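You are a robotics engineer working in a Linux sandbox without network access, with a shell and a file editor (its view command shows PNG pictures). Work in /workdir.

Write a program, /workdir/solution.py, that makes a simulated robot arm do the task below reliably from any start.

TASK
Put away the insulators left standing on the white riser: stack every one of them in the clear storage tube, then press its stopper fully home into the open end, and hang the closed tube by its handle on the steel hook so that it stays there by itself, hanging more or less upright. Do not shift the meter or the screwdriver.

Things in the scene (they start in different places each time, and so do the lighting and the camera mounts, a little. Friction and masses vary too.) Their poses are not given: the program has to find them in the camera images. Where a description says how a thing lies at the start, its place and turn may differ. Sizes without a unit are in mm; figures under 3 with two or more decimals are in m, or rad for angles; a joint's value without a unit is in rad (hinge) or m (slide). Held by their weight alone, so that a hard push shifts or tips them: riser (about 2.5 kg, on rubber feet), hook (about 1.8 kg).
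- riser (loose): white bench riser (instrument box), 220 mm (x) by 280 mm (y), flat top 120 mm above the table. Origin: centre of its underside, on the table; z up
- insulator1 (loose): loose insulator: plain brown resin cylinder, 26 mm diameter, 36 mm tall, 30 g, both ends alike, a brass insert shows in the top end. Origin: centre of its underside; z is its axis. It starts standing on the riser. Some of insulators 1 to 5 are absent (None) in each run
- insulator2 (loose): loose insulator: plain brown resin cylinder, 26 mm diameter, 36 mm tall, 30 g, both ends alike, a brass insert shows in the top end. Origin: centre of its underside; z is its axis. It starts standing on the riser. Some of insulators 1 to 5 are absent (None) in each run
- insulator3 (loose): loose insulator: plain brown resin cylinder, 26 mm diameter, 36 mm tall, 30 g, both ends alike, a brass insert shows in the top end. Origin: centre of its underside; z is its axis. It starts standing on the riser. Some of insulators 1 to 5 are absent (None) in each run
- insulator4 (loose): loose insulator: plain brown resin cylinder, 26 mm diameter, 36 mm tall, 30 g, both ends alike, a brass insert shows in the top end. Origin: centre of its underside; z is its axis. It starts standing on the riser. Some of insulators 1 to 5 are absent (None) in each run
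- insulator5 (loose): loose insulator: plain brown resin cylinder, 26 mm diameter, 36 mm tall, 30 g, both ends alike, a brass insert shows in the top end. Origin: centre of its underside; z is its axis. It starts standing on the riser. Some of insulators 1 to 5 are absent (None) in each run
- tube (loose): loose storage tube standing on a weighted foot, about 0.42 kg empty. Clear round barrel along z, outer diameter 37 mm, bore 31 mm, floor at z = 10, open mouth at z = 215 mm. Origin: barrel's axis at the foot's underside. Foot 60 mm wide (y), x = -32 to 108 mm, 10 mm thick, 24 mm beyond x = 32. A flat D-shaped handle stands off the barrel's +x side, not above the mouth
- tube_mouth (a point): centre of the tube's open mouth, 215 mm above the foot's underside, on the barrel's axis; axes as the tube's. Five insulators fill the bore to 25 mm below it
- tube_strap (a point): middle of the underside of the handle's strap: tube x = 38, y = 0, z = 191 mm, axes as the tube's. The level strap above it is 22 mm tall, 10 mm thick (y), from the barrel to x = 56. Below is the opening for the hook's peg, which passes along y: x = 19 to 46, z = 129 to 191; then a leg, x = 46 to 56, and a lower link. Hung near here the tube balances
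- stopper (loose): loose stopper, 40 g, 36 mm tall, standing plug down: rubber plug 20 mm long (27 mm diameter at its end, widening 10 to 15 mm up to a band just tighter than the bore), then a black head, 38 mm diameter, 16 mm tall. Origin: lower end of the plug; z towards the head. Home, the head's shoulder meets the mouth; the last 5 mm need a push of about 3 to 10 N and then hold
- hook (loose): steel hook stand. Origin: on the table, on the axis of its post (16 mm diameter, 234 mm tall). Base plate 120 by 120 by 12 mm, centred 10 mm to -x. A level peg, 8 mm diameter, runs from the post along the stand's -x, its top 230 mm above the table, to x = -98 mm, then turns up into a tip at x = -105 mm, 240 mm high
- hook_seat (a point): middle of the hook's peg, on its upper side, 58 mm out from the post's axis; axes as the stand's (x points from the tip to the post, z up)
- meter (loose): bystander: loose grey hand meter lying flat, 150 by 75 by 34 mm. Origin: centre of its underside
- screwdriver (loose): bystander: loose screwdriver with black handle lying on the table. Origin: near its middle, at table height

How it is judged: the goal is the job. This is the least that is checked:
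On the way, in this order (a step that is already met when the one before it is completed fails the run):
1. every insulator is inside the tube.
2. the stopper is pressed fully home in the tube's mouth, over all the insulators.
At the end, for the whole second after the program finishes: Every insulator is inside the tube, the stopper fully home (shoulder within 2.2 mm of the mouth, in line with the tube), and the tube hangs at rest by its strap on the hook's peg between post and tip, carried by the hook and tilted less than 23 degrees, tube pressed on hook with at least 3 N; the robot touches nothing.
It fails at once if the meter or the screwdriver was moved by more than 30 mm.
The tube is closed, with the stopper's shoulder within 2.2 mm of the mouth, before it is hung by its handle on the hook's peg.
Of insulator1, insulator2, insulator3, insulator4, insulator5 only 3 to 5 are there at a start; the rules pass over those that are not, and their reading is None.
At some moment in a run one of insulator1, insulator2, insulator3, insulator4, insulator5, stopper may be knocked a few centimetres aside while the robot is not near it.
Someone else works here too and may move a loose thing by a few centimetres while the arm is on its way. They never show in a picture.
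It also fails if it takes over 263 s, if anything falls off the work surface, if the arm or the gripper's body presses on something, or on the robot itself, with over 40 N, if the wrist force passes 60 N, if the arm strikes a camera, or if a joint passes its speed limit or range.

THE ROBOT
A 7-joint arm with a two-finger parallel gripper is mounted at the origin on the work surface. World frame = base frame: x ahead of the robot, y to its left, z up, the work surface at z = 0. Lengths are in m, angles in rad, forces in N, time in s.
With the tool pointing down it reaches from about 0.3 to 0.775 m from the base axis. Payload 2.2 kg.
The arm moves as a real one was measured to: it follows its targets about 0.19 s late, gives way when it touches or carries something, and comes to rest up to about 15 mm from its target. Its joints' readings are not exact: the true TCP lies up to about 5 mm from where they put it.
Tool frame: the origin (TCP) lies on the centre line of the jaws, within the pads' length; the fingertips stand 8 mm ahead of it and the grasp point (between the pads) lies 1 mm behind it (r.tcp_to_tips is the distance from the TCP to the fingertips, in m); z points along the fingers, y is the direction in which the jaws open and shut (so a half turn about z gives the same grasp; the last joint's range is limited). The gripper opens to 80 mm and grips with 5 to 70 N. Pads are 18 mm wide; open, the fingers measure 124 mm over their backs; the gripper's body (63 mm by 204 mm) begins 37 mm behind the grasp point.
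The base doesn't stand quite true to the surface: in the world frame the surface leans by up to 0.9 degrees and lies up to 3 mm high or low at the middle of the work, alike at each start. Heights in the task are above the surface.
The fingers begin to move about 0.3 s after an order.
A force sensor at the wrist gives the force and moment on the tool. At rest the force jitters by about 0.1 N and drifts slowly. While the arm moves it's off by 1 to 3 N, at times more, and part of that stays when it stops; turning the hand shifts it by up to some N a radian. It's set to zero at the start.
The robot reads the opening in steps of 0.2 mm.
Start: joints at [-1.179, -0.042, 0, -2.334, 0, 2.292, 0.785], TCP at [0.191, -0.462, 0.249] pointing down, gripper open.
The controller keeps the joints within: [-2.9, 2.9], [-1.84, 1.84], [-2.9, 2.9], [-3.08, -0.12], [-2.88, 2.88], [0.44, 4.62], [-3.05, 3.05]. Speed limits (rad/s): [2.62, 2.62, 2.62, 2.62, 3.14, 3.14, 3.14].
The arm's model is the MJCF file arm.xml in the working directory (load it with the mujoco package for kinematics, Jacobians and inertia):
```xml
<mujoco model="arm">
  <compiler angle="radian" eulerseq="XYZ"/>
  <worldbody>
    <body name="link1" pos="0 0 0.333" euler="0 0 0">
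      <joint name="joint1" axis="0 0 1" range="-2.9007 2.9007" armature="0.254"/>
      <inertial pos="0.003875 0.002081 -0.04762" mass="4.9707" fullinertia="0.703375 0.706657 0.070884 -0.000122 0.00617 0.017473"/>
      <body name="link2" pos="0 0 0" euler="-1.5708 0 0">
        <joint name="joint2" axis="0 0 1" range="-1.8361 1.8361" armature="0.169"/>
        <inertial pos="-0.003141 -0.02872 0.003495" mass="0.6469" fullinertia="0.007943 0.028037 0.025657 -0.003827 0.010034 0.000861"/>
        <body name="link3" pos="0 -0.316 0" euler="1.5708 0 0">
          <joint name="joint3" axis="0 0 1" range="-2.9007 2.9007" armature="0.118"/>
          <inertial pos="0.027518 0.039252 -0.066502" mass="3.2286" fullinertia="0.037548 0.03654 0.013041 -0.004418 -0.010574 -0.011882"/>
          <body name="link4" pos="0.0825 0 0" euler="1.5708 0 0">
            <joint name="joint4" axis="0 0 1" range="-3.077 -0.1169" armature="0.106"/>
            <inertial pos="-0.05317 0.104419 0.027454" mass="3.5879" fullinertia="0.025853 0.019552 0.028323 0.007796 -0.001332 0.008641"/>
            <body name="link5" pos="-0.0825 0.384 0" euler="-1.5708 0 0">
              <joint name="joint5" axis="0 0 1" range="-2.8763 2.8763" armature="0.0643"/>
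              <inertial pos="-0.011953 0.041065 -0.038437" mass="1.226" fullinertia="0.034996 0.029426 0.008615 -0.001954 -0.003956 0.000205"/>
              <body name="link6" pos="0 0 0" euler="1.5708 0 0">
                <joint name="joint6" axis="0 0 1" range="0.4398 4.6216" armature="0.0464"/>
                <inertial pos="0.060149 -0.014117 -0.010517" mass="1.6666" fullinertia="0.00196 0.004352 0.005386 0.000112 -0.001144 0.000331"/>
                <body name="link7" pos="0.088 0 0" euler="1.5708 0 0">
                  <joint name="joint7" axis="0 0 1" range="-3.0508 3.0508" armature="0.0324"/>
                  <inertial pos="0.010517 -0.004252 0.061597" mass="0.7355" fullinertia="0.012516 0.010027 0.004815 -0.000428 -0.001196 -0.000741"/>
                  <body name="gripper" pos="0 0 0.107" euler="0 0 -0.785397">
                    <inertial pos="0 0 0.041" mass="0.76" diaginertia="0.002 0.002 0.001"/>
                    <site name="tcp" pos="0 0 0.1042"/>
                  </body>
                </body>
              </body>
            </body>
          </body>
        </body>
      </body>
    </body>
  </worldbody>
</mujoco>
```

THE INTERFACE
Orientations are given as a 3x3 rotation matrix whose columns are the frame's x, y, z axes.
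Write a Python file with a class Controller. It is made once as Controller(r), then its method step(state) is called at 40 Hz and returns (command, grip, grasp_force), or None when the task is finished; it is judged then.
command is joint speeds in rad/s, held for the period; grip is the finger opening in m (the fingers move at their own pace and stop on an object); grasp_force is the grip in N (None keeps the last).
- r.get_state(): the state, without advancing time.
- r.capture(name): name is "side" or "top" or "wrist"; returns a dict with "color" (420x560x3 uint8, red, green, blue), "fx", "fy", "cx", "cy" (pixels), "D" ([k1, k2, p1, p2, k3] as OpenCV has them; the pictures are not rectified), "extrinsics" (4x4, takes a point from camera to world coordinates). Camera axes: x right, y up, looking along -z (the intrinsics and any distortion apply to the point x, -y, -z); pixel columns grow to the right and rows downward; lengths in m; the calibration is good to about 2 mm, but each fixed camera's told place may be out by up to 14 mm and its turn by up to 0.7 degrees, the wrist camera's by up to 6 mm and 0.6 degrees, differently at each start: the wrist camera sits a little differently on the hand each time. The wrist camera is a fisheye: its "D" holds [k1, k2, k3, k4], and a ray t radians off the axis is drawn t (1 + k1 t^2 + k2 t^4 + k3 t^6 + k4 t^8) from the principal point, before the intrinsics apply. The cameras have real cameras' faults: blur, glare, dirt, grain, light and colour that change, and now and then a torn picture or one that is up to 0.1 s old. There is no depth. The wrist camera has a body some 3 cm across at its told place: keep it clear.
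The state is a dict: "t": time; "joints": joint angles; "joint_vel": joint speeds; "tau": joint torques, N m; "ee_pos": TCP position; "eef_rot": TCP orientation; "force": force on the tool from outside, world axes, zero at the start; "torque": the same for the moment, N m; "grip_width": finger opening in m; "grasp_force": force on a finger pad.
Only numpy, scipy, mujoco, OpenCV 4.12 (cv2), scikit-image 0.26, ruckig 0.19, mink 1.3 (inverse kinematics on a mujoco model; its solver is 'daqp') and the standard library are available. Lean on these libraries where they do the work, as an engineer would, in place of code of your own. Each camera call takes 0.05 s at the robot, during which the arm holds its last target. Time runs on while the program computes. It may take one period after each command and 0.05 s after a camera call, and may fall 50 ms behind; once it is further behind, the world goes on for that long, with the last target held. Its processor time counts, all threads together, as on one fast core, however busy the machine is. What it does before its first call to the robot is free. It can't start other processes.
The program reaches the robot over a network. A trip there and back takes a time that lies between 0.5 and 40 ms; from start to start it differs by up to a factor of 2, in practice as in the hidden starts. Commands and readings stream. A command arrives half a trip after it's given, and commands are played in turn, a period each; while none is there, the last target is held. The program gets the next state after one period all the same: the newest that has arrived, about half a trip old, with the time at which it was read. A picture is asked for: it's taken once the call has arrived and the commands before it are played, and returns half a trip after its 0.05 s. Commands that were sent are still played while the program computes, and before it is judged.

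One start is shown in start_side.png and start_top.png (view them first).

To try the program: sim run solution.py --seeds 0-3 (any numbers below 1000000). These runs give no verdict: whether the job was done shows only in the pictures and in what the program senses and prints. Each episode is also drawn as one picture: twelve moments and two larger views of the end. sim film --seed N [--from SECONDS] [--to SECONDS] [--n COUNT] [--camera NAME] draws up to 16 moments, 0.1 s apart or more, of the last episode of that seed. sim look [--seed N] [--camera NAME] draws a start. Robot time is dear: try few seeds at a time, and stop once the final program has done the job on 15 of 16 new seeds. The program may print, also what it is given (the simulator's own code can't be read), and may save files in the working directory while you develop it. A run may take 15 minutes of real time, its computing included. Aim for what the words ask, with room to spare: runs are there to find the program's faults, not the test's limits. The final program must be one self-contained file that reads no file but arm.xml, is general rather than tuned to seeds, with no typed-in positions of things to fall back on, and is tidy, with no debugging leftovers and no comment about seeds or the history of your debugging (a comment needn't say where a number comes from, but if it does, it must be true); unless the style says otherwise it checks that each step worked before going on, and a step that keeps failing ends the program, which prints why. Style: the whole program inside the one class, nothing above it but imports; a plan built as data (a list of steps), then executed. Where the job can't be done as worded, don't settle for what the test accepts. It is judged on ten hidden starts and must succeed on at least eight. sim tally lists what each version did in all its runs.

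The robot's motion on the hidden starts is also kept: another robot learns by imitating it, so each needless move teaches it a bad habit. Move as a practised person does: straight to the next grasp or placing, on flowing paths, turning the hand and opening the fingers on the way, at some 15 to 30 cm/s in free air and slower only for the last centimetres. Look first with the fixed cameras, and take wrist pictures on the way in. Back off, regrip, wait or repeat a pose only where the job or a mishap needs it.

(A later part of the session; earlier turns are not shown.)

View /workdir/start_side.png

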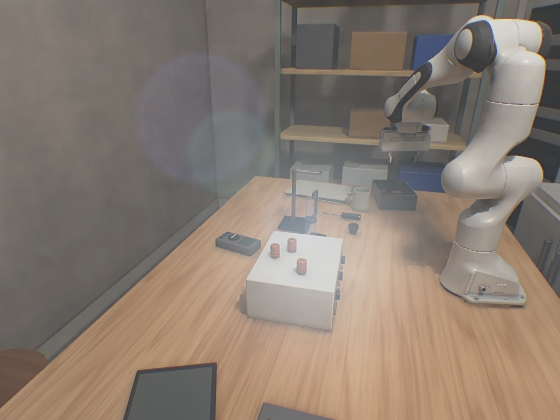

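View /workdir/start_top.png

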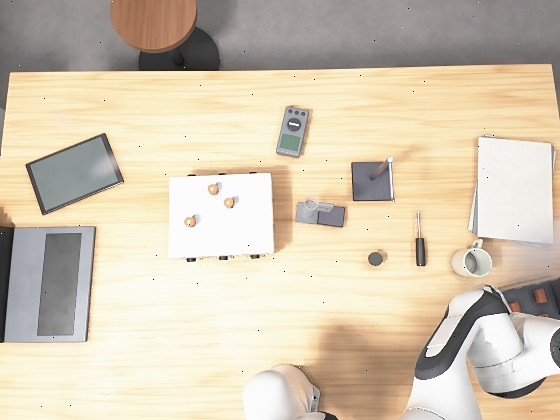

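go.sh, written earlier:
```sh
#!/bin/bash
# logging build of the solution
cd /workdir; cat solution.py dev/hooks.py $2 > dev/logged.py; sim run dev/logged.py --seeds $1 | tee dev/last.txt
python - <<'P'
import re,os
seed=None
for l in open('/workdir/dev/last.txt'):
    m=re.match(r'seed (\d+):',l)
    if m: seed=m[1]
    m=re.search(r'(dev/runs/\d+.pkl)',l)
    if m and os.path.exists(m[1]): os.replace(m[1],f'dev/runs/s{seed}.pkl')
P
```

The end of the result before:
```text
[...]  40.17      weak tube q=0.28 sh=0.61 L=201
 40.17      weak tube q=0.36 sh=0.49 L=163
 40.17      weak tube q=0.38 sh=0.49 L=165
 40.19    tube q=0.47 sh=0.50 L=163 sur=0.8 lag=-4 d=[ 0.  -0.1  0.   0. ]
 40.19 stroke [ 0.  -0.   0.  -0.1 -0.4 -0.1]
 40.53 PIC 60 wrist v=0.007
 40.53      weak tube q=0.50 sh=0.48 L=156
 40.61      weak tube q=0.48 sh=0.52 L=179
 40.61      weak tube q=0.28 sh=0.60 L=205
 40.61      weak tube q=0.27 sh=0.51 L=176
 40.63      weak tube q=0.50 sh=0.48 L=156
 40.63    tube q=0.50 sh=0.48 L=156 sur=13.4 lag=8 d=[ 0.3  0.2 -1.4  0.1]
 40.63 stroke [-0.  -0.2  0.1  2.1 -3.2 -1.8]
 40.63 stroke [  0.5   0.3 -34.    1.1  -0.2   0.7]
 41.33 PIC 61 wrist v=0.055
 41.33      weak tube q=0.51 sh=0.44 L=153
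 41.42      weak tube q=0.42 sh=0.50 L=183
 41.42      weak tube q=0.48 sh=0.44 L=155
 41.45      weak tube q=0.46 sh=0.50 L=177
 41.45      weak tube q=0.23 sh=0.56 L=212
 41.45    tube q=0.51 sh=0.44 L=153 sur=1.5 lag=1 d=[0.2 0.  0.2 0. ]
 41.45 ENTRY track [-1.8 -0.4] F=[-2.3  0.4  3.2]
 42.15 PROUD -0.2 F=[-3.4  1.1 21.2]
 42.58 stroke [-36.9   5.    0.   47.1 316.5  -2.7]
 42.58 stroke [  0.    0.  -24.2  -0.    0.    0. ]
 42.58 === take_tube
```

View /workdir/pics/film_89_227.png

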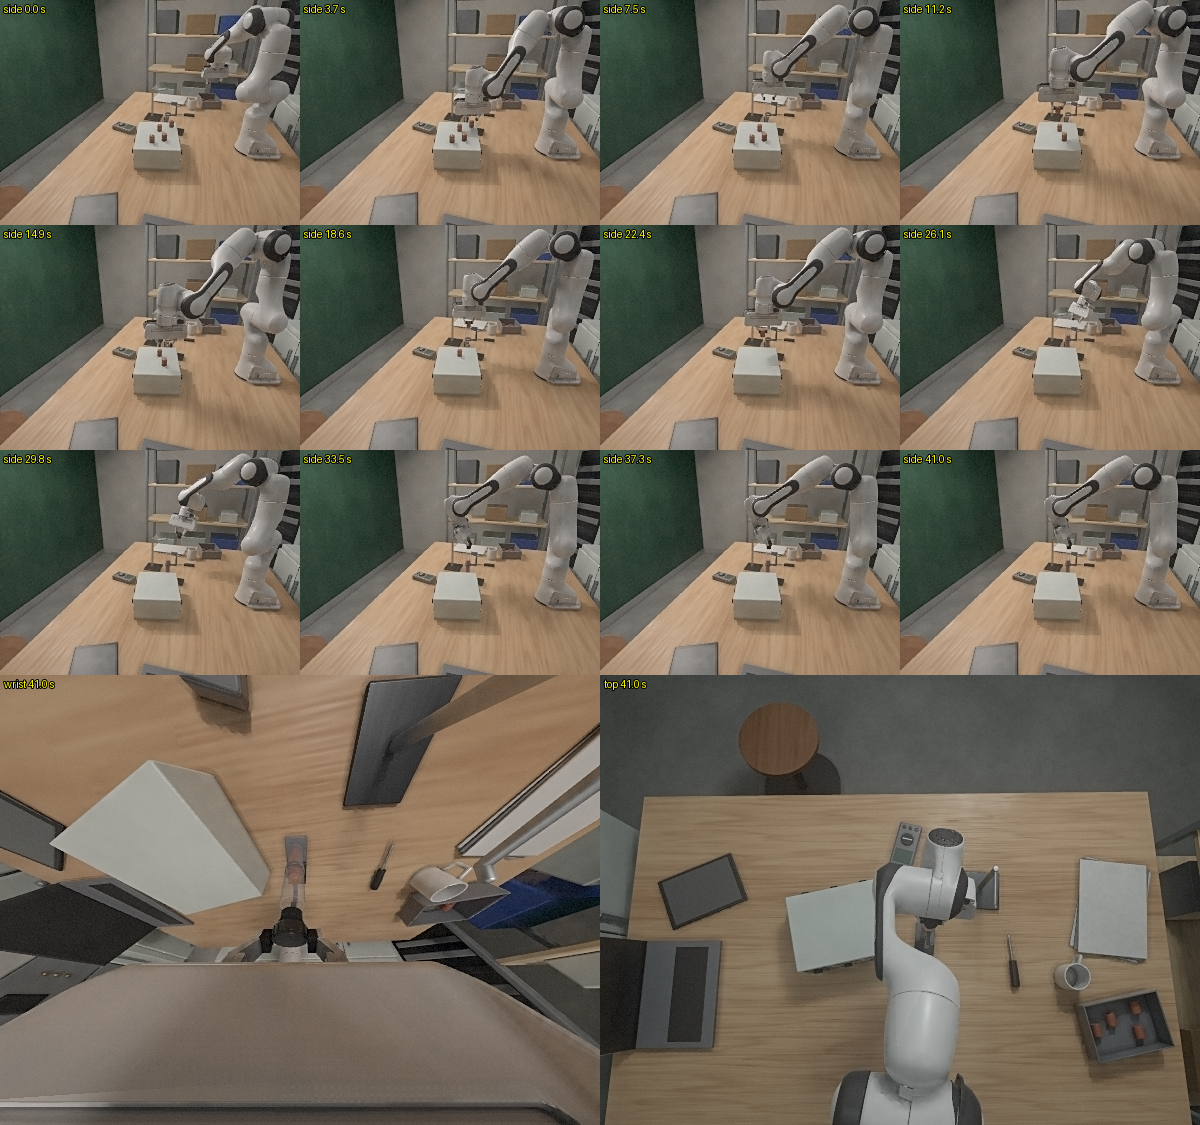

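```bash
cd /workdir && export OMP_NUM_THREADS=1; python - <<'E'
import sys; sys.path.insert(0,'dev'); import edit; from edit import *
rep('''            thing.pinned |= picture.sharp and np.linalg.norm((match.p - picture.p)[:2]) < 0.1
''','''            if picture.camera == "wrist" and picture.sharp:
                thing.pinned |= np.linalg.norm((match.p - picture.hand[1])[:2]) < 0.05
''')
save()
import pickle,numpy as np
np.set_printoptions(suppress=True,precision=1)
for sd,a,b in ((202,40.5,42.3),(304,44.4,45.9),(212,39.8,41.3)):
  d=pickle.load(open(f'dev/runs/s{sd}.pkl','rb')); print(sd)
  for l in d['log'][::2]:
    if a<l['t']<b: print(f"{l['t']:.2f} gap {l['gap']*1e3:.1f}",(l['ee_pos']-l['due'][:3])*1e3,l['force'])
E
python dev/rp.py tube 202:60 202:61 227:49 304:62 304:63 212:56
```

```text
202
40.56 gap 14.0 [ 0.7 -0.  -0. ] [-0.4 -0.  -0.7]
40.61 gap 14.2 [ 0.7 -0.   0.2] [-0.6 -0.  -0.7]
40.66 gap 14.2 [ 0.7 -0.   0.3] [-0.6 -0.1 -0.7]
40.71 gap 14.2 [ 0.6 -0.   0.3] [-0.6 -0.1 -0.7]
40.76 gap 14.0 [0.5 0.  0.1] [-0.5 -0.1 -0.6]
40.81 gap 13.6 [ 0.2  0.1 -0. ] [-0.4  0.  -0.2]
40.86 gap 12.5 [-0.1  0.2  0. ] [-0.6 -0.1  0.2]
40.91 gap 10.4 [-0.2  0.2  0.1] [-0.2 -0.4 -0.3]
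40.96 gap 7.8 [-0.2  0.2  0.1] [-0.6 -0.6 -0.4]
41.01 gap 4.9 [-0.   0.1 -0. ] [-1.1  0.1 -0.2]
41.06 gap 2.0 [ 0.1  0.  -0.2] [-0.8  0.  -0.7]
41.11 gap -0.9 [ 0.2 -0.1 -0.4] [-0.6  0.2 -0.7]
41.16 gap -3.9 [ 0.3 -0.2 -0.5] [-1.   0.2 -0.8]
41.21 gap -6.7 [ 0.4 -0.3 -0.6] [-0.3  0.2 -0.6]
41.33 gap -13.2 [ 0.5 -0.3 -0.7] [0.3 0.8 0.2]
41.38 gap -14.9 [ 1.4 -0.2  0.4] [-1.4  0.8  2.6]
41.42 gap -16.1 [1.7 0.1 1.6] [-3.   0.2  4.2]
41.48 gap -16.2 [1.8 0.1 3.1] [-3.1 -0.1  2.9]
41.52 gap -16.3 [1.8 0.1 3.7] [-2.7  0.2  3.1]
41.58 gap -16.4 [1.7 0.1 3.6] [-2.9 -0.1  5.5]
41.62 gap -16.6 [1.2 0.2 3.4] [ 0.6 -1.1  4.6]
41.67 gap -16.8 [1.  0.2 3.2] [ 2.5 -0.8  6.5]
41.73 gap -17.0 [0.8 0.2 3. ] [ 3.3 -1.1  8. ]
41.77 gap -17.6 [0.2 0.3 2.3] [ 3.7 -1.   9.4]
41.83 gap -18.6 [-0.5  0.5  1.4] [ 4.1 -0.3 11.6]
41.88 gap -19.3 [-0.9  0.5  0.7] [ 4.5 -0.4 13.8]
41.92 gap -19.7 [-0.9  0.5  0.3] [ 4.6 -0.4 14.5]
41.98 gap -20.2 [-0.7  0.5 -0.2] [-2.8  0.7 21.6]
42.02 gap -20.2 [-0.7  0.4 -0.2] [-3.5  1.  21.2]
42.08 gap -20.2 [-0.7  0.5 -0.2] [-3.5  1.1 21.1]
42.12 gap -20.2 [-0.7  0.5 -0.2] [-3.2  1.1 21.3]
42.17 gap -20.2 [-0.7  0.5 -0.2] [-3.3  1.1 21.5]
42.23 gap -20.2 [-0.7  0.5 -0.2] [-3.2  1.1 21.6]
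42.27 gap -20.1 [-0.6  0.4 -0.2] [-3.5  1.  20.2]
304
44.51 gap 13.0 [ 0.1 -0.7 -1. ] [ 0.9  0.  -0.7]
44.56 gap 13.2 [ 0.1 -0.6 -0.7] [ 0.7 -0.1 -0.6]
44.61 gap 13.4 [ 0.1 -0.6 -0.6] [ 0.9 -0.2 -0.4]
44.66 gap 13.3 [ 0.1 -0.6 -0.3] [ 0.9 -0.2 -0.3]
44.71 gap 12.6 [-0.2 -0.4  0.1] [ 0.6 -0.5  0.1]
44.76 gap 10.8 [-0.1 -0.3  0.4] [ 0.8 -0.1 -0.3]
44.81 gap 8.2 [-0.  -0.1  0.5] [ 0.6 -0.1 -0.3]
44.86 gap 5.3 [ 0.1 -0.   0.4] [ 0.6 -0.1 -0.7]
44.91 gap 2.3 [0.1 0.  0.1] [ 0.8 -0.1 -1.1]
44.96 gap -0.8 [ 0.1 -0.  -0.2] [ 0.9 -0.2 -0.9]
45.01 gap -3.9 [ 0.1 -0.1 -0.5] [ 0.2 -0.3 -0.6]
45.06 gap -6.8 [ 0.1 -0.2 -0.8] [ 0.5  0.1 -0.2]
45.17 gap -13.4 [ 0.1 -0.5 -0.9] [ 0.7  0.2 -0.5]
45.23 gap -15.8 [ 0.  -0.4 -0.6] [-1.2  0.8  6. ]
45.27 gap -16.9 [-0.2 -0.3  0.8] [-1.3  0.7  4.1]
45.33 gap -17.0 [-0.2 -0.3  2.3] [-0.7  0.6  2.6]
45.38 gap -17.1 [-0.3 -0.3  2.8] [-0.6  0.8  5. ]
45.42 gap -17.3 [-0.4 -0.2  2.7] [-0.4  0.3  7.3]
45.48 gap -17.8 [-0.5 -0.2  2.2] [ 0.7 -0.   8.7]
45.52 gap -18.7 [-0.7 -0.2  1.3] [ 2.5 -0.6 11.1]
45.58 gap -19.7 [-0.6 -0.2  0.3] [ 1.7 -0.3 13.7]
45.62 gap -20.7 [-0.6 -0.2 -0.7] [ 0.3  0.5 21.5]
45.67 gap -20.8 [-0.5 -0.2 -0.8] [-2.7  0.6 19. ]
45.73 gap -20.8 [-0.5 -0.2 -0.8] [-2.2  0.5 19.8]
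45.77 gap -20.9 [-0.5 -0.2 -0.9] [-1.5  0.6 20.4]
45.83 gap -20.9 [-0.6 -0.2 -0.9] [-0.7  0.4 19.6]
45.88 gap -20.9 [-0.6 -0.1 -0.9] [-0.2 -0.  19.3]
212
39.86 gap 13.4 [ 0.5 -0.3 -0.7] [-1.   0.1 -0.2]
39.91 gap 13.4 [ 0.4 -0.3 -0.7] [-1.   0.1 -0.2]
39.96 gap 13.4 [ 0.4 -0.3 -0.7] [-0.9  0.1 -0.1]
40.01 gap 13.2 [ 0.2 -0.3 -0.7] [-1.   0.   0.1]
40.06 gap 12.2 [-0.1 -0.2 -0.4] [-0.9  0.2  0.5]
40.11 gap 10.4 [-0.2 -0.2 -0.1] [-0.9 -0.   0.4]
40.16 gap 7.9 [-0.1 -0.2  0.2] [-0.7  0.4  0.1]
40.21 gap 5.3 [-0.1 -0.2  0.3] [-0.8 -0.2 -0.3]
40.26 gap 2.5 [ 0.1 -0.2  0.3] [-0.6  0.1 -0.1]
40.31 gap -0.4 [ 0.1 -0.2  0.1] [-0.5 -0.1 -0.1]
40.36 gap -3.4 [ 0.2 -0.2 -0.1] [-0.9  0.1 -0.3]
40.41 gap -6.4 [ 0.3 -0.3 -0.3] [-0.8  0.3 -0. ]
40.52 gap -13.1 [ 0.3 -0.2 -0.6] [-1. -0.  0.]
40.58 gap -15.6 [ 0.5 -0.2 -0.4] [-0.7  0.4  3.2]
40.62 gap -16.5 [ 0.5 -0.3  1.2] [-1.4  0.3  3.2]
40.67 gap -16.5 [ 0.5 -0.2  2.8] [-1.7  0.4  2.5]
40.73 gap -16.6 [ 0.4 -0.2  3.3] [-1.4  0.3  4.9]
40.77 gap -16.8 [ 0.4 -0.2  3.2] [-1.3  0.3  8.4]
40.83 gap -17.1 [ 0.3 -0.2  2.8] [-0.5  0.1  9.7]
40.88 gap -17.9 [ 0.2 -0.2  2.1] [-0.2 -0.5 12.1]
40.92 gap -18.7 [ 0.2 -0.1  1.3] [ 0.2 -0.6 14.2]
40.98 gap -19.4 [ 0.1 -0.1  0.5] [ 0.4 -0.5 17.2]
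41.02 gap -19.8 [ 0.1 -0.1  0.2] [ 0.1 -0.8 18.6]
41.08 gap -19.9 [ 0.1 -0.1  0.1] [ 0.2 -0.8 18.3]
41.12 gap -19.9 [ 0.1 -0.1  0.1] [ 0.2 -0.8 18.2]
41.17 gap -19.9 [ 0.1 -0.1  0.1] [-0.1 -0.8 19.3]
41.23 gap -20.0 [ 0.2 -0.1 -0.1] [-0.5 -0.6 20.3]
41.27 gap -20.1 [ 0.2 -0.1 -0.1] [-0.8 -0.4 20.1]
```

```bash
cd /workdir && bash dev/go.sh 227,218; python dev/sum.py 227 218; python dev/ends.py 227 218 202 212 305 306 307
```

```text
seed 227: ran (42.22 s, 0.36 s of it while the program computed)
  peaks (forces smoothed over 0.04 s; joint_speed as a share of its limit): {'wrist_N': 19.68, 'joint_speed': 0.42}; upsets: ['insulator5 knocked at 30.6 s']
  printed:
    Done after 40.8 s: 4 insulators in the closed tube, which hangs on the hook.
    dev/runs/225584138.pkl mount [ 2.4 -1.6 -0.8  5.6 -2.5  3.2] joints [ -0.7  -1.   -0.9  -0.2  14.6  -1.9 -12.1] plane [-2.6 15.   1.4] swell -0.35
seed 218: ran (47.43 s, 0.67 s of it while the program computed)
  peaks (forces smoothed over 0.04 s; joint_speed as a share of its limit): {'wrist_N': 21.83, 'joint_speed': 0.69}; upsets: ['tube was moved 30 mm at 7.8 s', 'insulator5 knocked at 14.3 s']
  printed:
    35.1 s, 'press_stopper': the hand met something on the way; trying again.
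    Done after 46.0 s: 4 insulators in the closed tube, which hangs on the hook.
    dev/runs/225596334.pkl mount [ 0.5 -2.3 -1.7  6.  -7.  -1. ] joints [  0.    0.9   0.1  -1.   10.3   6.1 -16.3] plane [-3.5 15.7 -2.5] swell -0.22
seed 218 drawn, picture: /workdir/pics/film_91_218.png
seed 227 drawn, picture: /workdir/pics/film_91_227.png
2 run
#### seed 227 62 pics
  6.84 ENTRY track [-0.  -0.2] F=[ 0.2 -0.1 -0.5]
 13.02 ENTRY track [-0.1 -0.2] F=[-0.1 -0.   0.2]
 18.86 ENTRY track [0. 0.] F=[ 0.3 -0.1 -0.3]
 23.97 ENTRY track [0.1 0. ] F=[ 0.2  0.2 -0.2]
 32.62 ENTRY track [-0.2  0.4] F=[-0.6  0.3 -0.4]
 33.25 PROUD -1.2 F=[-2.7  1.4 19.4]
 38.73 SEAT dz=4.1 F=[-0.   0.6 -3.3]
 40.03 HUNG q=0.61 p=[ 0.92  0.74 -3.03] tilt=1.0 | looks 10 until  40.83 ptp [1.95 0.89 0.17]
#### seed 218 67 pics
  8.14 MOVED tube way0 [ 17.1 -23.1  -0.5]
  9.32 ENTRY track [-0.3 -0.2] F=[-0.5 -0.8 -0.4]
 15.90 ENTRY track [-0.1 -0.1] F=[-0.3 -0.5 -0.1]
 16.07 MOVED insulator 1 way0 [49.9 20.9  0.3]
 22.03 ENTRY track [-0.2  0.1] F=[-0.1 -0.5 -0.2]
 28.78 ENTRY track [-0.2  0. ] F=[-0.1 -0.6  0.2]
 37.69 ENTRY track [-0.3 -0.9] F=[-1.   1.4  1.6]
 38.32 PROUD 0.5 F=[-1.7  1.5 21.8]
 43.92 SEAT dz=-0.6 F=[-0.5  0.8  0.9]
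 45.24 HUNG q=0.64 p=[ 0.38  1.15 -2.18] tilt=1.3 | looks 10 until  46.04 ptp [0.42 1.7  0.33]
```

```bash
cd /workdir && python dev/ev.py 218 29 38 | cut -c1-160; python - <<'E'
import pickle,numpy as np
np.set_printoptions(suppress=True,precision=1)
for sd,a,b in ((218,32.3,35.6),(227,35.5,39.3)):
  d=pickle.load(open(f'dev/runs/s{sd}.pkl','rb')); print(sd)
  for l in d['log'][::3]:
    if a<l['t']<b: print(f"{l['t']:.2f}",l['ee_pos']*1e3,(l['ee_pos']-l['due'][:3])*1e3,l['force'],np.array2string(l['joints'],precision=2),np.array2string(l['cmd'],precision=1))
E
```

View /workdir/dev/T.png

```text
 29.28 PIC 44 wrist v=0.000
 29.28      weak stopper None
 29.28    hook q=0.82 sh=0.65 L=318 sur=0.6 lag=-0 d=[0.1 0.  0.1 0. ]
 29.28    tube q=0.59 sh=0.86 L=374 sur=0.5 lag=-0 d=[ 0.  -0.1 -0.8 -0. ]
 29.34 PIC 45 top
 29.34    riser q=0.89 sh=1.00 L=375 sur=0.4 lag=-0 d=[ 0.   0.  -0.2 -0. ]
 29.34 === pick
 30.78 PIC 46 wrist v=0.269
 30.78    riser q=0.88 sh=1.00 L=290 sur=0.1 lag=-3 d=[0.  0.  0.1 0. ]
 30.78    tube q=0.67 sh=1.00 L=380 sur=1.3 lag=1 d=[-0.   0.  -0.7  0. ]
 30.78    hook q=0.77 sh=1.00 L=435 sur=1.1 lag=1 d=[ 0.1  0.1 -0.1 -0. ]
 30.78    stopper q=0.96 sh=1.00 L=49 sur=0.2 lag=1 d=[ 0.1  0.1 -0.   0. ]
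 30.78 stroke [ 0.2  0.2 -0.1  0.3 -0.3  0.1]
 31.52 PIC 47 wrist v=0.211
 31.52    tube q=0.66 sh=1.00 L=394 sur=1.1 lag=3 d=[ 0.3  0.  -0.1 -0. ]
 31.52    riser q=0.85 sh=1.00 L=270 sur=1.0 lag=-1 d=[0.1 0.1 0.1 0. ]
 31.52    stopper q=0.92 sh=1.00 L=70 sur=1.1 lag=4 d=[ 0.5  0.3 -0.   0. ]
 31.52    hook q=0.73 sh=1.00 L=473 sur=1.1 lag=6 d=[0.2 0.1 0.1 0. ]
 31.52 stroke [ 1.9  0.7  0.   2.8 -4.1  1.2]
 32.04 PIC 48 wrist v=0.132
 32.04    stopper q=0.72 sh=1.00 L=114 sur=2.2 lag=2 d=[ 1.   0.6 -0.   0.1]
 32.04 stroke [ 2.1  1.   0.1  2.6 -4.   1.2]
 32.04 stroke [ 12.9   0.6 -23.8   0.   -0.3  -0. ]
 33.13 PIC 49 wrist v=0.000
 33.13    pads q=0.58 sh=1.00 L=40 sur=0.0 lag=0 d=[ 0. -0.  0.]
 33.13 === press_stopper
 34.27 PIC 50 wrist v=0.182
 34.27    tube q=0.69 sh=1.00 L=405 sur=0.8 lag=0 d=[ 0.2  0.1 -0.9  0. ]
 34.27    riser q=0.87 sh=1.00 L=280 sur=0.7 lag=-1 d=[0.  0.1 0.2 0. ]
 34.27    hook q=0.76 sh=1.00 L=483 sur=2.4 lag=-0 d=[0.1 0.1 1.  0.1]
 34.27 stroke [ 0.1 -0.2  0.  -0.5 -0.4 -0.1]
 35.12 === press_stopper
 35.79 PIC 51 wrist v=0.254
 35.79    riser q=0.80 sh=0.61 L=196 sur=0.0 lag=-0 d=[-0.  0.  0.  0.]
 35.79    tube q=0.65 sh=1.00 L=357 sur=0.6 lag=1 d=[-0.  -0.  -0.1  0. ]
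 35.79    hook q=0.75 sh=1.00 L=417 sur=0.6 lag=2 d=[ 0.  0. -0.  0.]
 35.79 stroke [-0.  -0.   0.  -0.1 -0.   0.1]
 36.46 PIC 52 wrist v=0.056
 36.46      weak tube q=0.43 sh=0.40 L=132
 36.56      weak tube q=0.21 sh=0.53 L=171
 36.56      weak tube q=0.31 sh=0.37 L=127
 36.56      weak tube q=0.18 sh=0.40 L=146
 36.58      weak tube q=0.34 sh=0.36 L=125
 36.58    tube q=0.43 sh=0.40 L=132 sur=1.9 lag=-8 d=[-0.1 -0.3 -1.3  0. ]
 36.58 stroke [-0.1 -0.5 -0.1 -0.1  1.7 -0.7]
 36.92 PIC 53 wrist v=0.001
 36.92      weak tube q=0.47 sh=0.37 L=118
 36.98      weak tube q=0.20 sh=0.49 L=160
 36.98      weak tube q=0.21 sh=0.39 L=146
 37.00      weak tube q=0.26 sh=0.38 L=130
 37.00      weak tube q=0.26 sh=0.40 L=141
 37.00    tube q=0.47 sh=0.37 L=118 sur=5.4 lag=0 d=[-0.2 -0.3 -4.8  0. ]
 37.00 stroke [-0.2 -0.6 -0.1 -0.2  1.2 -0.7]
 37.00 stroke [  0.6  -0.1 -34.    0.1  -0.3   0.4]
 37.69 PIC 54 wrist v=0.045
 37.69      weak tube q=0.41 sh=0.28 L=96
 37.69 ENTRY track [-0.3 -0.9] F=[-1.   1.4  1.6]
218
32.37 [ 452.6 -241.1   45. ] [ 0.1  0.4 -0.6] [-0.3 -0.7 -0.2] [-0.42  0.45 -0.   -2.3   1.82  2.91 -1.47] [ 0.1  0.2  0.1  0.2  0.2  0.3 -0.1]
32.44 [ 455.4 -241.    40.5] [ 0.1  0.3 -0.5] [-0.1 -0.8 -0.2] [-0.41  0.47 -0.   -2.29  1.83  2.91 -1.48] [ 0.  -0.   0.   0.   0.1  0.1 -0.1]
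32.52 [ 457.9 -240.8   36.1] [ 0.2  0.4 -0.3] [-0.2 -0.9 -0.1] [-0.41  0.49 -0.   -2.27  1.84  2.91 -1.49] [-0.  -0.2  0.  -0.2 -0.   0.   0. ]
32.59 [ 460.2 -240.7   32.1] [0.1 0.4 0.1] [ 0.1 -0.8 -1.1] [-0.41  0.5  -0.   -2.26  1.86  2.91 -1.5 ] [ 0.   0.2  0.   0.1 -0.   0.   0. ]
32.67 [ 461.1 -240.5   30.4] [-0.5  0.5  1.1] [-0.2 -0.6 -0.3] [-0.41  0.51 -0.   -2.25  1.86  2.91 -1.51] [-0.1  0.   0.1  0.   0.  -0.  -0. ]
32.74 [ 461.1 -240.4   30.4] [-0.7  0.6  1.5] [-0.6 -0.6  0.2] [-0.41  0.51 -0.   -2.25  1.87  2.91 -1.51] [-0.1  0.   0.   0.  -0.  -0.1 -0. ]
32.82 [ 461.  -240.4   30.3] [-0.7  0.6  1.5] [-0.6 -0.5  0.2] [-0.41  0.51 -0.   -2.25  1.87  2.91 -1.51] [-0.   0.   0.   0.  -0.  -0.1 -0. ]
32.89 [ 461.  -240.4   30.3] [-0.7  0.6  1.4] [-0.7 -0.5  0.1] [-0.41  0.51 -0.   -2.25  1.87  2.91 -1.51] [-0.   0.  -0.   0.   0.  -0.1 -0. ]
32.97 [ 461.  -240.4   30.3] [-0.7  0.6  1.4] [-0.7 -0.4  0.1] [-0.41  0.51 -0.   -2.25  1.87  2.91 -1.51] [-0.  0. -0.  0.  0. -0. -0.]
33.04 [ 461.1 -240.4   30.3] [-0.7  0.6  1.4] [-0.6 -0.7  0.1] [-0.41  0.51 -0.   -2.25  1.87  2.91 -1.51] [-0.   0.  -0.  -0.   0.  -0.1 -0. ]
33.18 [ 461.1 -240.4   30.3] [-0.7  0.6  1.4] [-0.7 -0.7  0.2] [-0.41  0.51 -0.   -2.25  1.87  2.91 -1.51] [-0.  -0.1 -0.  -0.  -0.  -0.   0. ]
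33.26 [ 461.1 -240.4   30.3] [-0.7  0.6  1.4] [-0.8 -0.8  0.3] [-0.41  0.51 -0.   -2.25  1.87  2.91 -1.51] [-0.  -1.   0.  -1.  -0.6 -0.2  0.7]
33.33 [ 461.1 -240.4   30.3] [-0.7  0.6  1.4] [-0.8 -0.7  0.3] [-0.41  0.51 -0.   -2.25  1.87  2.91 -1.51] [-0.1 -0.7  0.  -0.6 -0.3 -0.1  0.3]
33.41 [ 460.9 -240.4   30.8] [-0.2  0.6  0.7] [-0.2 -0.5 -0.8] [-0.41  0.5  -0.   -2.25  1.87  2.91 -1.51] [-0.1 -0.7 -0.  -0.6 -0.5 -0.1  0.5]
33.48 [ 459.1 -240.6   33.7] [ 0.2  0.6 -0.3] [ 0.5 -0.9 -1.4] [-0.41  0.49 -0.   -2.26  1.86  2.91 -1.5 ] [-0.1 -0.7 -0.  -0.6 -0.7 -0.   0.6]
33.56 [ 455.3 -241.    40.5] [ 0.4  0.4 -1.1] [ 0.3 -0.3 -1.4] [-0.41  0.47 -0.   -2.29  1.84  2.91 -1.48] [-0.1 -0.6 -0.  -0.5 -0.7 -0.   0.7]
33.63 [ 449.7 -241.7   51.2] [ 0.7  0.1 -1.2] [-0.2 -0.5 -1.2] [-0.42  0.43 -0.   -2.32  1.8   2.91 -1.45] [-0.1 -0.7  0.  -0.5 -0.8 -0.   0.7]
33.71 [ 443.2 -242.6   64.4] [ 1.2 -0.4 -1. ] [-0.1 -0.5 -0.9] [-0.43  0.38 -0.   -2.35  1.76  2.91 -1.41] [-0.1 -0.7  0.  -0.5 -0.8 -0.   0.7]
33.78 [ 436.4 -243.6   78.4] [ 1.6 -0.9 -0.4] [-0.2 -0.5 -0.2] [-0.43  0.33 -0.   -2.39  1.71  2.91 -1.37] [-0.1 -0.7  0.  -0.5 -0.9 -0.1  0.8]
33.86 [ 429.3 -244.4   92.4] [ 1.8 -1.3  0.3] [-0.1 -1.3 -0.6] [-0.44  0.28 -0.   -2.43  1.65  2.91 -1.31] [-0.2 -0.7  0.  -0.5 -1.  -0.1  0.9]
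33.93 [ 422.1 -244.9  106.2] [ 1.8 -1.3  0.7] [-0.4 -0.6 -0.7] [-0.45  0.23 -0.   -2.47  1.59  2.91 -1.26] [ 0.1 -0.6  0.  -0.4 -1.   0.1  1.1]
34.01 [ 414.8 -245.2  119.7] [ 1.7 -1.2  1. ] [-0.3 -0.3 -1.6] [-0.46  0.17 -0.   -2.51  1.52  2.91 -1.2 ] [ 0.3 -0.5  0.  -0.2 -1.1  0.2  1.6]
34.08 [ 408.1 -245.2  133.1] [ 1.9 -1.   1. ] [-0.2 -1.1  0.1] [-0.47  0.12 -0.   -2.55  1.45  2.9  -1.13] [ 0.7 -0.4 -0.1 -0.2 -1.2  0.6  2.3]
34.16 [ 403.9 -243.6  146.4] [ 2.3 -0.4  0.9] [-0.8 -1.4 -0.8] [-0.47  0.07 -0.   -2.58  1.38  2.9  -1.05] [ 0.4 -0.3 -0.  -0.2 -1.7  0.5  2.4]
34.30 [ 406.8 -234.8  170.7] [ 1.9 -0.5  0. ] [-1.5 -1.8  0.6] [-0.44 -0.01 -0.   -2.63  1.21  2.93 -0.81] [ 0.1 -0.3 -0.  -0.2 -2.   0.2  0.5]
34.38 [ 413.1 -226.4  182.1] [ 0.3 -0.4 -2. ] [-0.1 -0.7  0.8] [-0.41 -0.04 -0.   -2.64  1.12  2.95 -0.7 ] [-0.  -0.2 -0.  -0.1 -2.   0.   0.3]
34.45 [ 418.7 -218.7  190.6] [-4.2 -2.2 -6.9] [-0.8  0.2  0.4] [-0.39 -0.06 -0.   -2.66  1.03  2.97 -0.63] [-0.1 -0.2  0.   0.  -2.  -0.2  0.2]
34.52 [ 424.3 -213.4  198.3] [ -9.   -6.5 -12.5] [-0.5 -0.8 -0.3] [-0.38 -0.08 -0.   -2.67  0.91  2.98 -0.58] [-0.  -0.1  0.   0.2 -2.  -0.3  0.2]
34.60 [ 430.5 -209.3  206.4] [-13.4 -12.2 -18.1] [-0.9 -0.9 -1.7] [-0.37 -0.1  -0.   -2.68  0.77  2.99 -0.54] [ 0.1  0.  -0.   0.3 -2.  -0.3  0.2]
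34.67 [ 438.  -205.8  215.5] [-16.  -18.1 -22. ] [-0.3 -0.9 -0.8] [-0.37 -0.11 -0.   -2.68  0.63  2.99 -0.52] [ 0.1  0.3 -0.   0.3 -2.  -0.2  0.3]
34.75 [ 445.8 -201.   224.4] [-17.7 -22.2 -23.9] [-0.4 -1.2  0.2] [-0.37 -0.12 -0.   -2.67  0.48  2.98 -0.49] [ 0.1  0.4 -0.   0.3 -2.  -0.1  0.4]
34.83 [ 453.8 -194.1  231.4] [-16.5 -21.7 -19.1] [-0.7 -0.9  0.2] [-0.37 -0.13 -0.   -2.67  0.33  2.97 -0.47] [-0.   0.2  0.1  0.2 -2.  -0.   0.6]
34.90 [ 461.4 -186.6  235.3] [-12.2 -17.3  -8.9] [ 0.1 -1.   0.4] [-0.37 -0.13 -0.   -2.66  0.18  2.96 -0.45] [-0.1 -0.4  0.2  0.  -2.  -0.2  2.1]
34.98 [ 467.7 -179.5  236.8] [ -6.5 -10.7   1.1] [-0.1 -1.  -0.1] [-0.36 -0.12 -0.   -2.64  0.03  2.95 -0.42] [ 0.3  0.4 -0.2 -0.   0.1  0.4  2.4]
35.05 [ 472.9 -173.3  237.9] [-1.2 -4.5  6.5] [ 0.5 -0.1  0.3] [-0.36 -0.12  0.   -2.64 -0.11  2.95 -0.35] [-0.1 -0.1 -0.1 -0.5  0.9  0.7  2.4]
35.12 [ 475.4 -168.8  237. ] [ 1.3 -0.   6.1] [0.6 0.1 0.3] [-0.36 -0.11  0.   -2.63 -0.18  2.95 -0.23] [-0.1 -0.2  0.1 -0.1  0.7  0.   2.4]
35.20 [ 475.8 -167.5  233.7] [1.7 1.3 2.8] [ 0.3 -0.8  0. ] [-0.36 -0.11  0.   -2.63 -0.19  2.95 -0.08] [ 0.1 -1.2  0.  -0.5  0.7 -0.6  2.4]
35.27 [ 475.3 -169.5  230.7] [ 1.2 -0.7 -0.3] [ 1.  -0.9 -1.4] [-0.36 -0.1   0.   -2.64 -0.18  2.97  0.08] [ 0.3 -0.6 -0.1  0.1 -0.  -0.8  2.4]
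35.35 [ 473.1 -171.8  231.4] [ 0.  -3.5 -2. ] [-0.1 -1.5 -2.1] [-0.36 -0.1   0.   -2.64 -0.15  2.97  0.24] [ 0.3  0.2 -0.   0.5 -0.8 -0.6  2.4]
35.42 [ 470.7 -171.9  238.1] [-0.  -5.2 -2.3] [-1.2 -1.3 -1.4] [-0.36 -0.13  0.   -2.65 -0.14  2.95  0.4 ] [ 0.3  0.9 -0.   1.  -0.9 -0.4  2.4]
35.50 [ 469.6 -168.4  249.1] [ 0.3 -5.4 -2.5] [-2.1 -1.6 -1.2] [-0.36 -0.16  0.   -2.64 -0.15  2.92  0.54] [ 0.4  1.  -0.   1.1 -1.2 -0.4  2.4]
35.58 [ 473.2 -161.5  260.8] [ 1.  -4.5 -2.6] [-2.2 -1.1  0.9] [-0.34 -0.18  0.   -2.63 -0.18  2.87  0.68] [ 0.4  0.8 -0.   1.  -1.2 -0.5  2.4]
227
35.58 [438.4 -90.8 201.3] [ 0.3  0.6 -0. ] [-0.6  0.2 -7.4] [-0.2  -0.1   0.   -2.56 -0.01  2.47  0.7 ] [-0.1 -0.4  0.   0.2  0.1 -0.6  0.5]
35.65 [438.  -90.9 202.9] [-0.   0.5 -0.7] [-0.2  0.3 -8.7] [-0.2  -0.11  0.   -2.56 -0.01  2.47  0.7 ] [-0.2 -0.1  0.   0.4  0.  -0.6  0.5]
35.73 [437.5 -91.3 209.5] [-0.5  0.1 -1.3] [-0.3  1.1 -9.3] [-0.2  -0.12  0.   -2.56 -0.01  2.45  0.7 ] [-0.2  0.2  0.   0.5  0.  -0.5  0.9]
35.80 [437.6 -93.4 221.5] [-0.6 -0.4 -1.7] [-0.6  2.  -8. ] [-0.21 -0.15  0.   -2.54 -0.01  2.41  0.71] [-0.3  0.3  0.   0.4  0.  -0.3  1.2]
35.88 [438.7 -98.  236.5] [-0.2 -0.8 -1.8] [ 0.1  1.4 -6.6] [-0.22 -0.17  0.   -2.52 -0.01  2.37  0.74] [-0.3  0.3  0.   0.3  0.  -0.1  1.3]
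35.95 [ 440.6 -105.4  250.3] [ 0.4 -0.8 -1.5] [ 0.3  1.4 -5.1] [-0.23 -0.18  0.   -2.5  -0.01  2.33  0.8 ] [-0.2  0.2  0.   0.2  0.   0.   1.2]
36.02 [ 443.  -115.1  259.8] [ 0.8 -0.6 -1.1] [-0.   1.  -4.7] [-0.25 -0.19  0.   -2.47 -0.01  2.3   0.87] [-0.3  0.  -0.   0.2  0.  -0.1  1.1]
36.10 [ 445.4 -126.   264.1] [ 0.9 -0.2 -0.5] [-0.4  0.  -5.9] [-0.27 -0.18  0.   -2.45 -0.01  2.29  0.95] [-0.3  0.2 -0.   0.3  0.  -0.   1.1]
36.17 [ 447.5 -137.2  265. ] [ 0.7 -0.  -0.1] [ 0.9  0.6 -7.1] [-0.3  -0.17  0.   -2.43 -0.01  2.29  1.04] [-0.3  0.2 -0.   0.3  0.  -0.   1.1]
36.25 [ 449.6 -148.6  264.8] [ 0.3  0.  -0.2] [ 0.5  0.4 -6.6] [-0.32 -0.15  0.   -2.42 -0.01  2.28  1.12] [-0.3  0.3 -0.   0.3  0.  -0.   1.1]
36.33 [ 451.6 -160.1  264.4] [ 0.  -0.  -0.7] [-0.8  0.6 -6.2] [-0.34 -0.13  0.   -2.4  -0.01  2.28  1.2 ] [-0.3  0.3 -0.   0.3  0.  -0.1  1.1]
36.40 [ 453.8 -171.6  263.9] [-0.1 -0.1 -1.1] [-0.4  0.1 -5.5] [-0.36 -0.11  0.   -2.38 -0.01  2.28  1.29] [-0.3  0.3 -0.   0.3  0.  -0.1  1.1]
36.48 [ 456.1 -183.2  263.6] [-0.2 -0.2 -1.4] [-0.2 -0.4 -6.3] [-0.38 -0.09  0.   -2.36 -0.01  2.28  1.37] [-0.6  0.6 -0.   0.8  0.  -0.1  2.4]
36.61 [ 460.5 -203.8  263.6] [-0.  -0.5 -1.4] [-0.3  0.3 -6.6] [-0.42 -0.06  0.   -2.32 -0.01  2.27  1.53] [-0.2  0.3 -0.   0.3  0.  -0.1  1.1]
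36.68 [ 463.  -215.3  263.7] [ 0.1 -0.5 -1.3] [-0.2 -0.  -7.3] [-0.43 -0.04  0.   -2.29 -0.01  2.27  1.61] [-0.2  0.2  0.   0.2 -0.  -0.1  1.1]
36.76 [ 465.3 -226.5  263.8] [-0.  -0.3 -1.2] [ 0.8 -0.2 -6.9] [-0.45 -0.02  0.   -2.27 -0.01  2.26  1.69] [-0.1  0.1 -0.   0.1 -0.  -0.   0.7]
36.83 [ 467.5 -237.3  263.9] [-0.1  0.1 -1.2] [ 1.2 -1.6 -7.4] [-0.47 -0.    0.   -2.25 -0.01  2.26  1.78] [-0.1 -0.  -0.   0.  -0.   0.   0.3]
36.91 [ 469.4 -246.8  264. ] [-0.2  0.5 -1. ] [ 1.5 -0.7 -5.9] [-0.48  0.02  0.   -2.23 -0.01  2.25  1.86] [-0.  -0.  -0.  -0.  -0.   0.  -0.1]
37.05 [ 471.4 -257.6  264.2] [-0.5  0.6 -0.8] [ 0.3 -1.  -6.1] [-0.5   0.03  0.   -2.2  -0.01  2.25  1.93] [-0.1  0.2 -0.   0.1 -0.   0.  -0.4]
37.12 [ 471.5 -259.4  264.2] [-0.7  0.4 -0.9] [ 0.2 -0.5 -6.3] [-0.5   0.04  0.   -2.2  -0.01  2.25  1.94] [ 0.3  0.3 -0.2  0.3  0.1 -0.1 -0.2]
37.20 [ 471.5 -259.8  264.1] [-0.8  0.2 -1. ] [-0.3 -0.1 -6.4] [-0.5   0.04  0.   -2.2  -0.01  2.25  1.95] [ 0.1  0.3 -0.   0.4 -0.1 -0.1  0.5]
37.27 [ 472.5 -260.2  263.8] [-0.9  0.  -1.2] [-0.8  0.3 -6.7] [-0.5   0.04  0.   -2.19 -0.01  2.25  1.95] [ 0.1  0.3 -0.   0.5 -0.  -0.1  0.2]
37.35 [ 475.7 -261.   263.5] [-0.9 -0.1 -1.3] [-1.   0.1 -6.8] [-0.5   0.05  0.   -2.18 -0.01  2.24  1.95] [ 0.1  0.3 -0.   0.4 -0.2 -0.1  0.1]
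37.42 [ 481.6 -261.7  263.4] [-0.9 -0.2 -1.3] [-0.9 -0.9 -6.8] [-0.5   0.07  0.   -2.16 -0.01  2.24  1.95] [ 0.1  0.2  0.   0.3 -0.  -0.1  0.1]
37.50 [ 489.8 -262.4  263.7] [-0.8 -0.2 -1.2] [-0.1 -0.1 -6.5] [-0.49  0.09  0.   -2.13 -0.01  2.23  1.96] [ 0.1  0.3  0.   0.4 -0.1 -0.1  0.1]
37.58 [ 498.9 -263.1  264.1] [-0.6 -0.2 -0.9] [ 0.4 -0.4 -6.5] [-0.48  0.11  0.   -2.1  -0.01  2.22  1.96] [ 0.1  0.3  0.   0.4 -0.1 -0.1  0.1]
37.65 [ 508.  -263.8  264.5] [-0.4 -0.1 -0.6] [-0.2 -0.  -6.3] [-0.48  0.13  0.   -2.07 -0.01  2.22  1.97] [ 0.1  0.3  0.   0.4 -0.  -0.1  0.1]
37.73 [ 517.1 -264.5  264.8] [-0.4  0.  -0.4] [-0.1  0.2 -6.4] [-0.47  0.16  0.   -2.04 -0.01  2.21  1.97] [ 0.1  0.3  0.   0.5 -0.  -0.1  0.1]
37.80 [ 526.1 -265.1  265.1] [-0.4  0.1 -0.3] [-0.1  0.1 -6.5] [-0.47  0.18  0.   -2.01 -0.01  2.2   1.98] [ 0.1  0.3  0.   0.5 -0.  -0.1  0.1]
37.88 [ 535.  -265.9  265.2] [-0.4  0.2 -0.3] [ 0.5  0.5 -6.7] [-0.46  0.2   0.   -1.98 -0.01  2.19  1.99] [ 0.   0.1  0.   0.2 -0.  -0.1  0. ]
37.95 [ 543.8 -266.7  265.2] [-0.5  0.2 -0.4] [ 0.3  0.  -6.4] [-0.45  0.22  0.   -1.94 -0.01  2.18  1.99] [-0.   0.1  0.   0.  -0.   0.1 -0. ]
38.02 [ 551.9 -267.4  265.3] [-0.8  0.1 -0.4] [ 1.   0.2 -6.2] [-0.45  0.25  0.   -1.91 -0.01  2.17  2.  ] [-0.   0.   0.  -0.2  0.   0.4 -0. ]
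38.10 [ 558.1 -268.1  264.6] [-0.9  0.1 -0.6] [ 1.3 -0.  -5.9] [-0.45  0.26  0.   -1.89 -0.01  2.17  2.  ] [-0.3 -0.   0.2 -0.1  0.2  0.2 -0.5]
38.17 [ 561.6 -268.8  262.1] [-1.1  0.2 -0.5] [ 1.3 -0.4 -6.5] [-0.45  0.28  0.   -1.88 -0.01  2.17  2.  ] [-0.1 -0.1  0.  -0.4  0.1  0.3 -0.1]
38.25 [ 562.6 -269.4  258.7] [-1.3  0.6 -0.3] [ 0.5 -0.1 -6.6] [-0.45  0.29  0.   -1.87 -0.01  2.17  2.  ] [-0.   0.1  0.  -0.1  0.1  0.1 -0.1]
38.33 [ 563.  -269.9  255.2] [-1.   0.8 -0.1] [ 0.3  0.4 -6.4] [-0.45  0.29  0.   -1.87 -0.01  2.17  2.  ] [-0.   0.1 -0.  -0.   0.1  0.1 -0.1]
38.40 [ 563.5 -270.6  251.6] [-0.5  0.9 -0.1] [ 0.5  0.1 -6.3] [-0.45  0.3   0.   -1.87 -0.01  2.18  2.  ] [-0.   0.1 -0.  -0.   0.   0.1 -0. ]
38.48 [ 563.6 -271.4  247.7] [-0.4  0.8 -0.3] [ 0.  -0.2 -6.4] [-0.45  0.3   0.   -1.88 -0.01  2.19  2.  ] [-0.   0.  -0.  -0.   0.   0.1 -0. ]
38.55 [ 563.6 -272.4  243.8] [-0.4  0.6 -0.6] [ 0.2 -0.4 -6.7] [-0.45  0.31  0.   -1.88 -0.01  2.2   2.  ] [ 0.  -0.1 -0.  -0.   0.  -0.   0. ]
38.62 [ 563.8 -273.2  241.8] [-0.2  0.5  1.1] [-0.8  1.2 -1.8] [-0.45  0.31  0.   -1.88 -0.01  2.2   2.  ] [-0.   0.3 -0.   0.2 -0.  -0.  -0. ]
38.70 [ 564.2 -273.5  242. ] [0.2 0.7 3.6] [ 0.3  0.2 -4. ] [-0.45  0.31  0.   -1.88 -0.01  2.21  2.  ] [-0.   0.1  0.   0.1 -0.  -0.2 -0. ]
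38.77 [ 564.1 -273.5  241.8] [0.1 0.8 3.9] [0.2 0.4 0.8] [-0.45  0.31  0.   -1.88 -0.01  2.21  2.  ] [-0.   0.   0.   0.1  0.  -0.2 -0. ]
38.85 [ 564.1 -273.5  241.7] [0.1 0.8 3.8] [-0.1  0.8  1.4] [-0.45  0.31  0.   -1.88 -0.01  2.21  2.  ] [-0.   0.   0.   0.   0.  -0.1 -0. ]
38.92 [ 564.1 -273.5  241.7] [0.1 0.8 3.8] [0.  0.6 1.3] [-0.45  0.31  0.   -1.88 -0.01  2.21  2.  ] [-0.   0.   0.   0.   0.  -0.1 -0. ]
39.00 [ 564.1 -273.5  241.7] [0.1 0.8 3.8] [0.1 0.6 1.3] [-0.45  0.31  0.   -1.88 -0.01  2.21  2.  ] [-0.  0.  0.  0.  0. -0. -0.]
39.08 [ 564.1 -273.5  241.6] [0.1 0.8 3.8] [0.  0.1 0.2] [-0.45  0.31  0.   -1.88 -0.01  2.21  2.  ] [-0.  0.  0.  0.  0. -0. -0.]
39.15 [ 563.9 -273.8  241. ] [-0.1  0.5  3.2] [0.2 0.1 0.1] [-0.45  0.31  0.   -1.88 -0.01  2.21  2.  ] [ 0.  -0.2  0.  -0.2  0.   0.3  0. ]
39.23 [ 563.6 -274.1  240.2] [-0.4  0.2  2.4] [ 0.   0.2 -0.1] [-0.45  0.32  0.   -1.88 -0.01  2.21  2.  ] [ 0.  -0.4 -0.   0.1  0.  -0.6  0. ]
```

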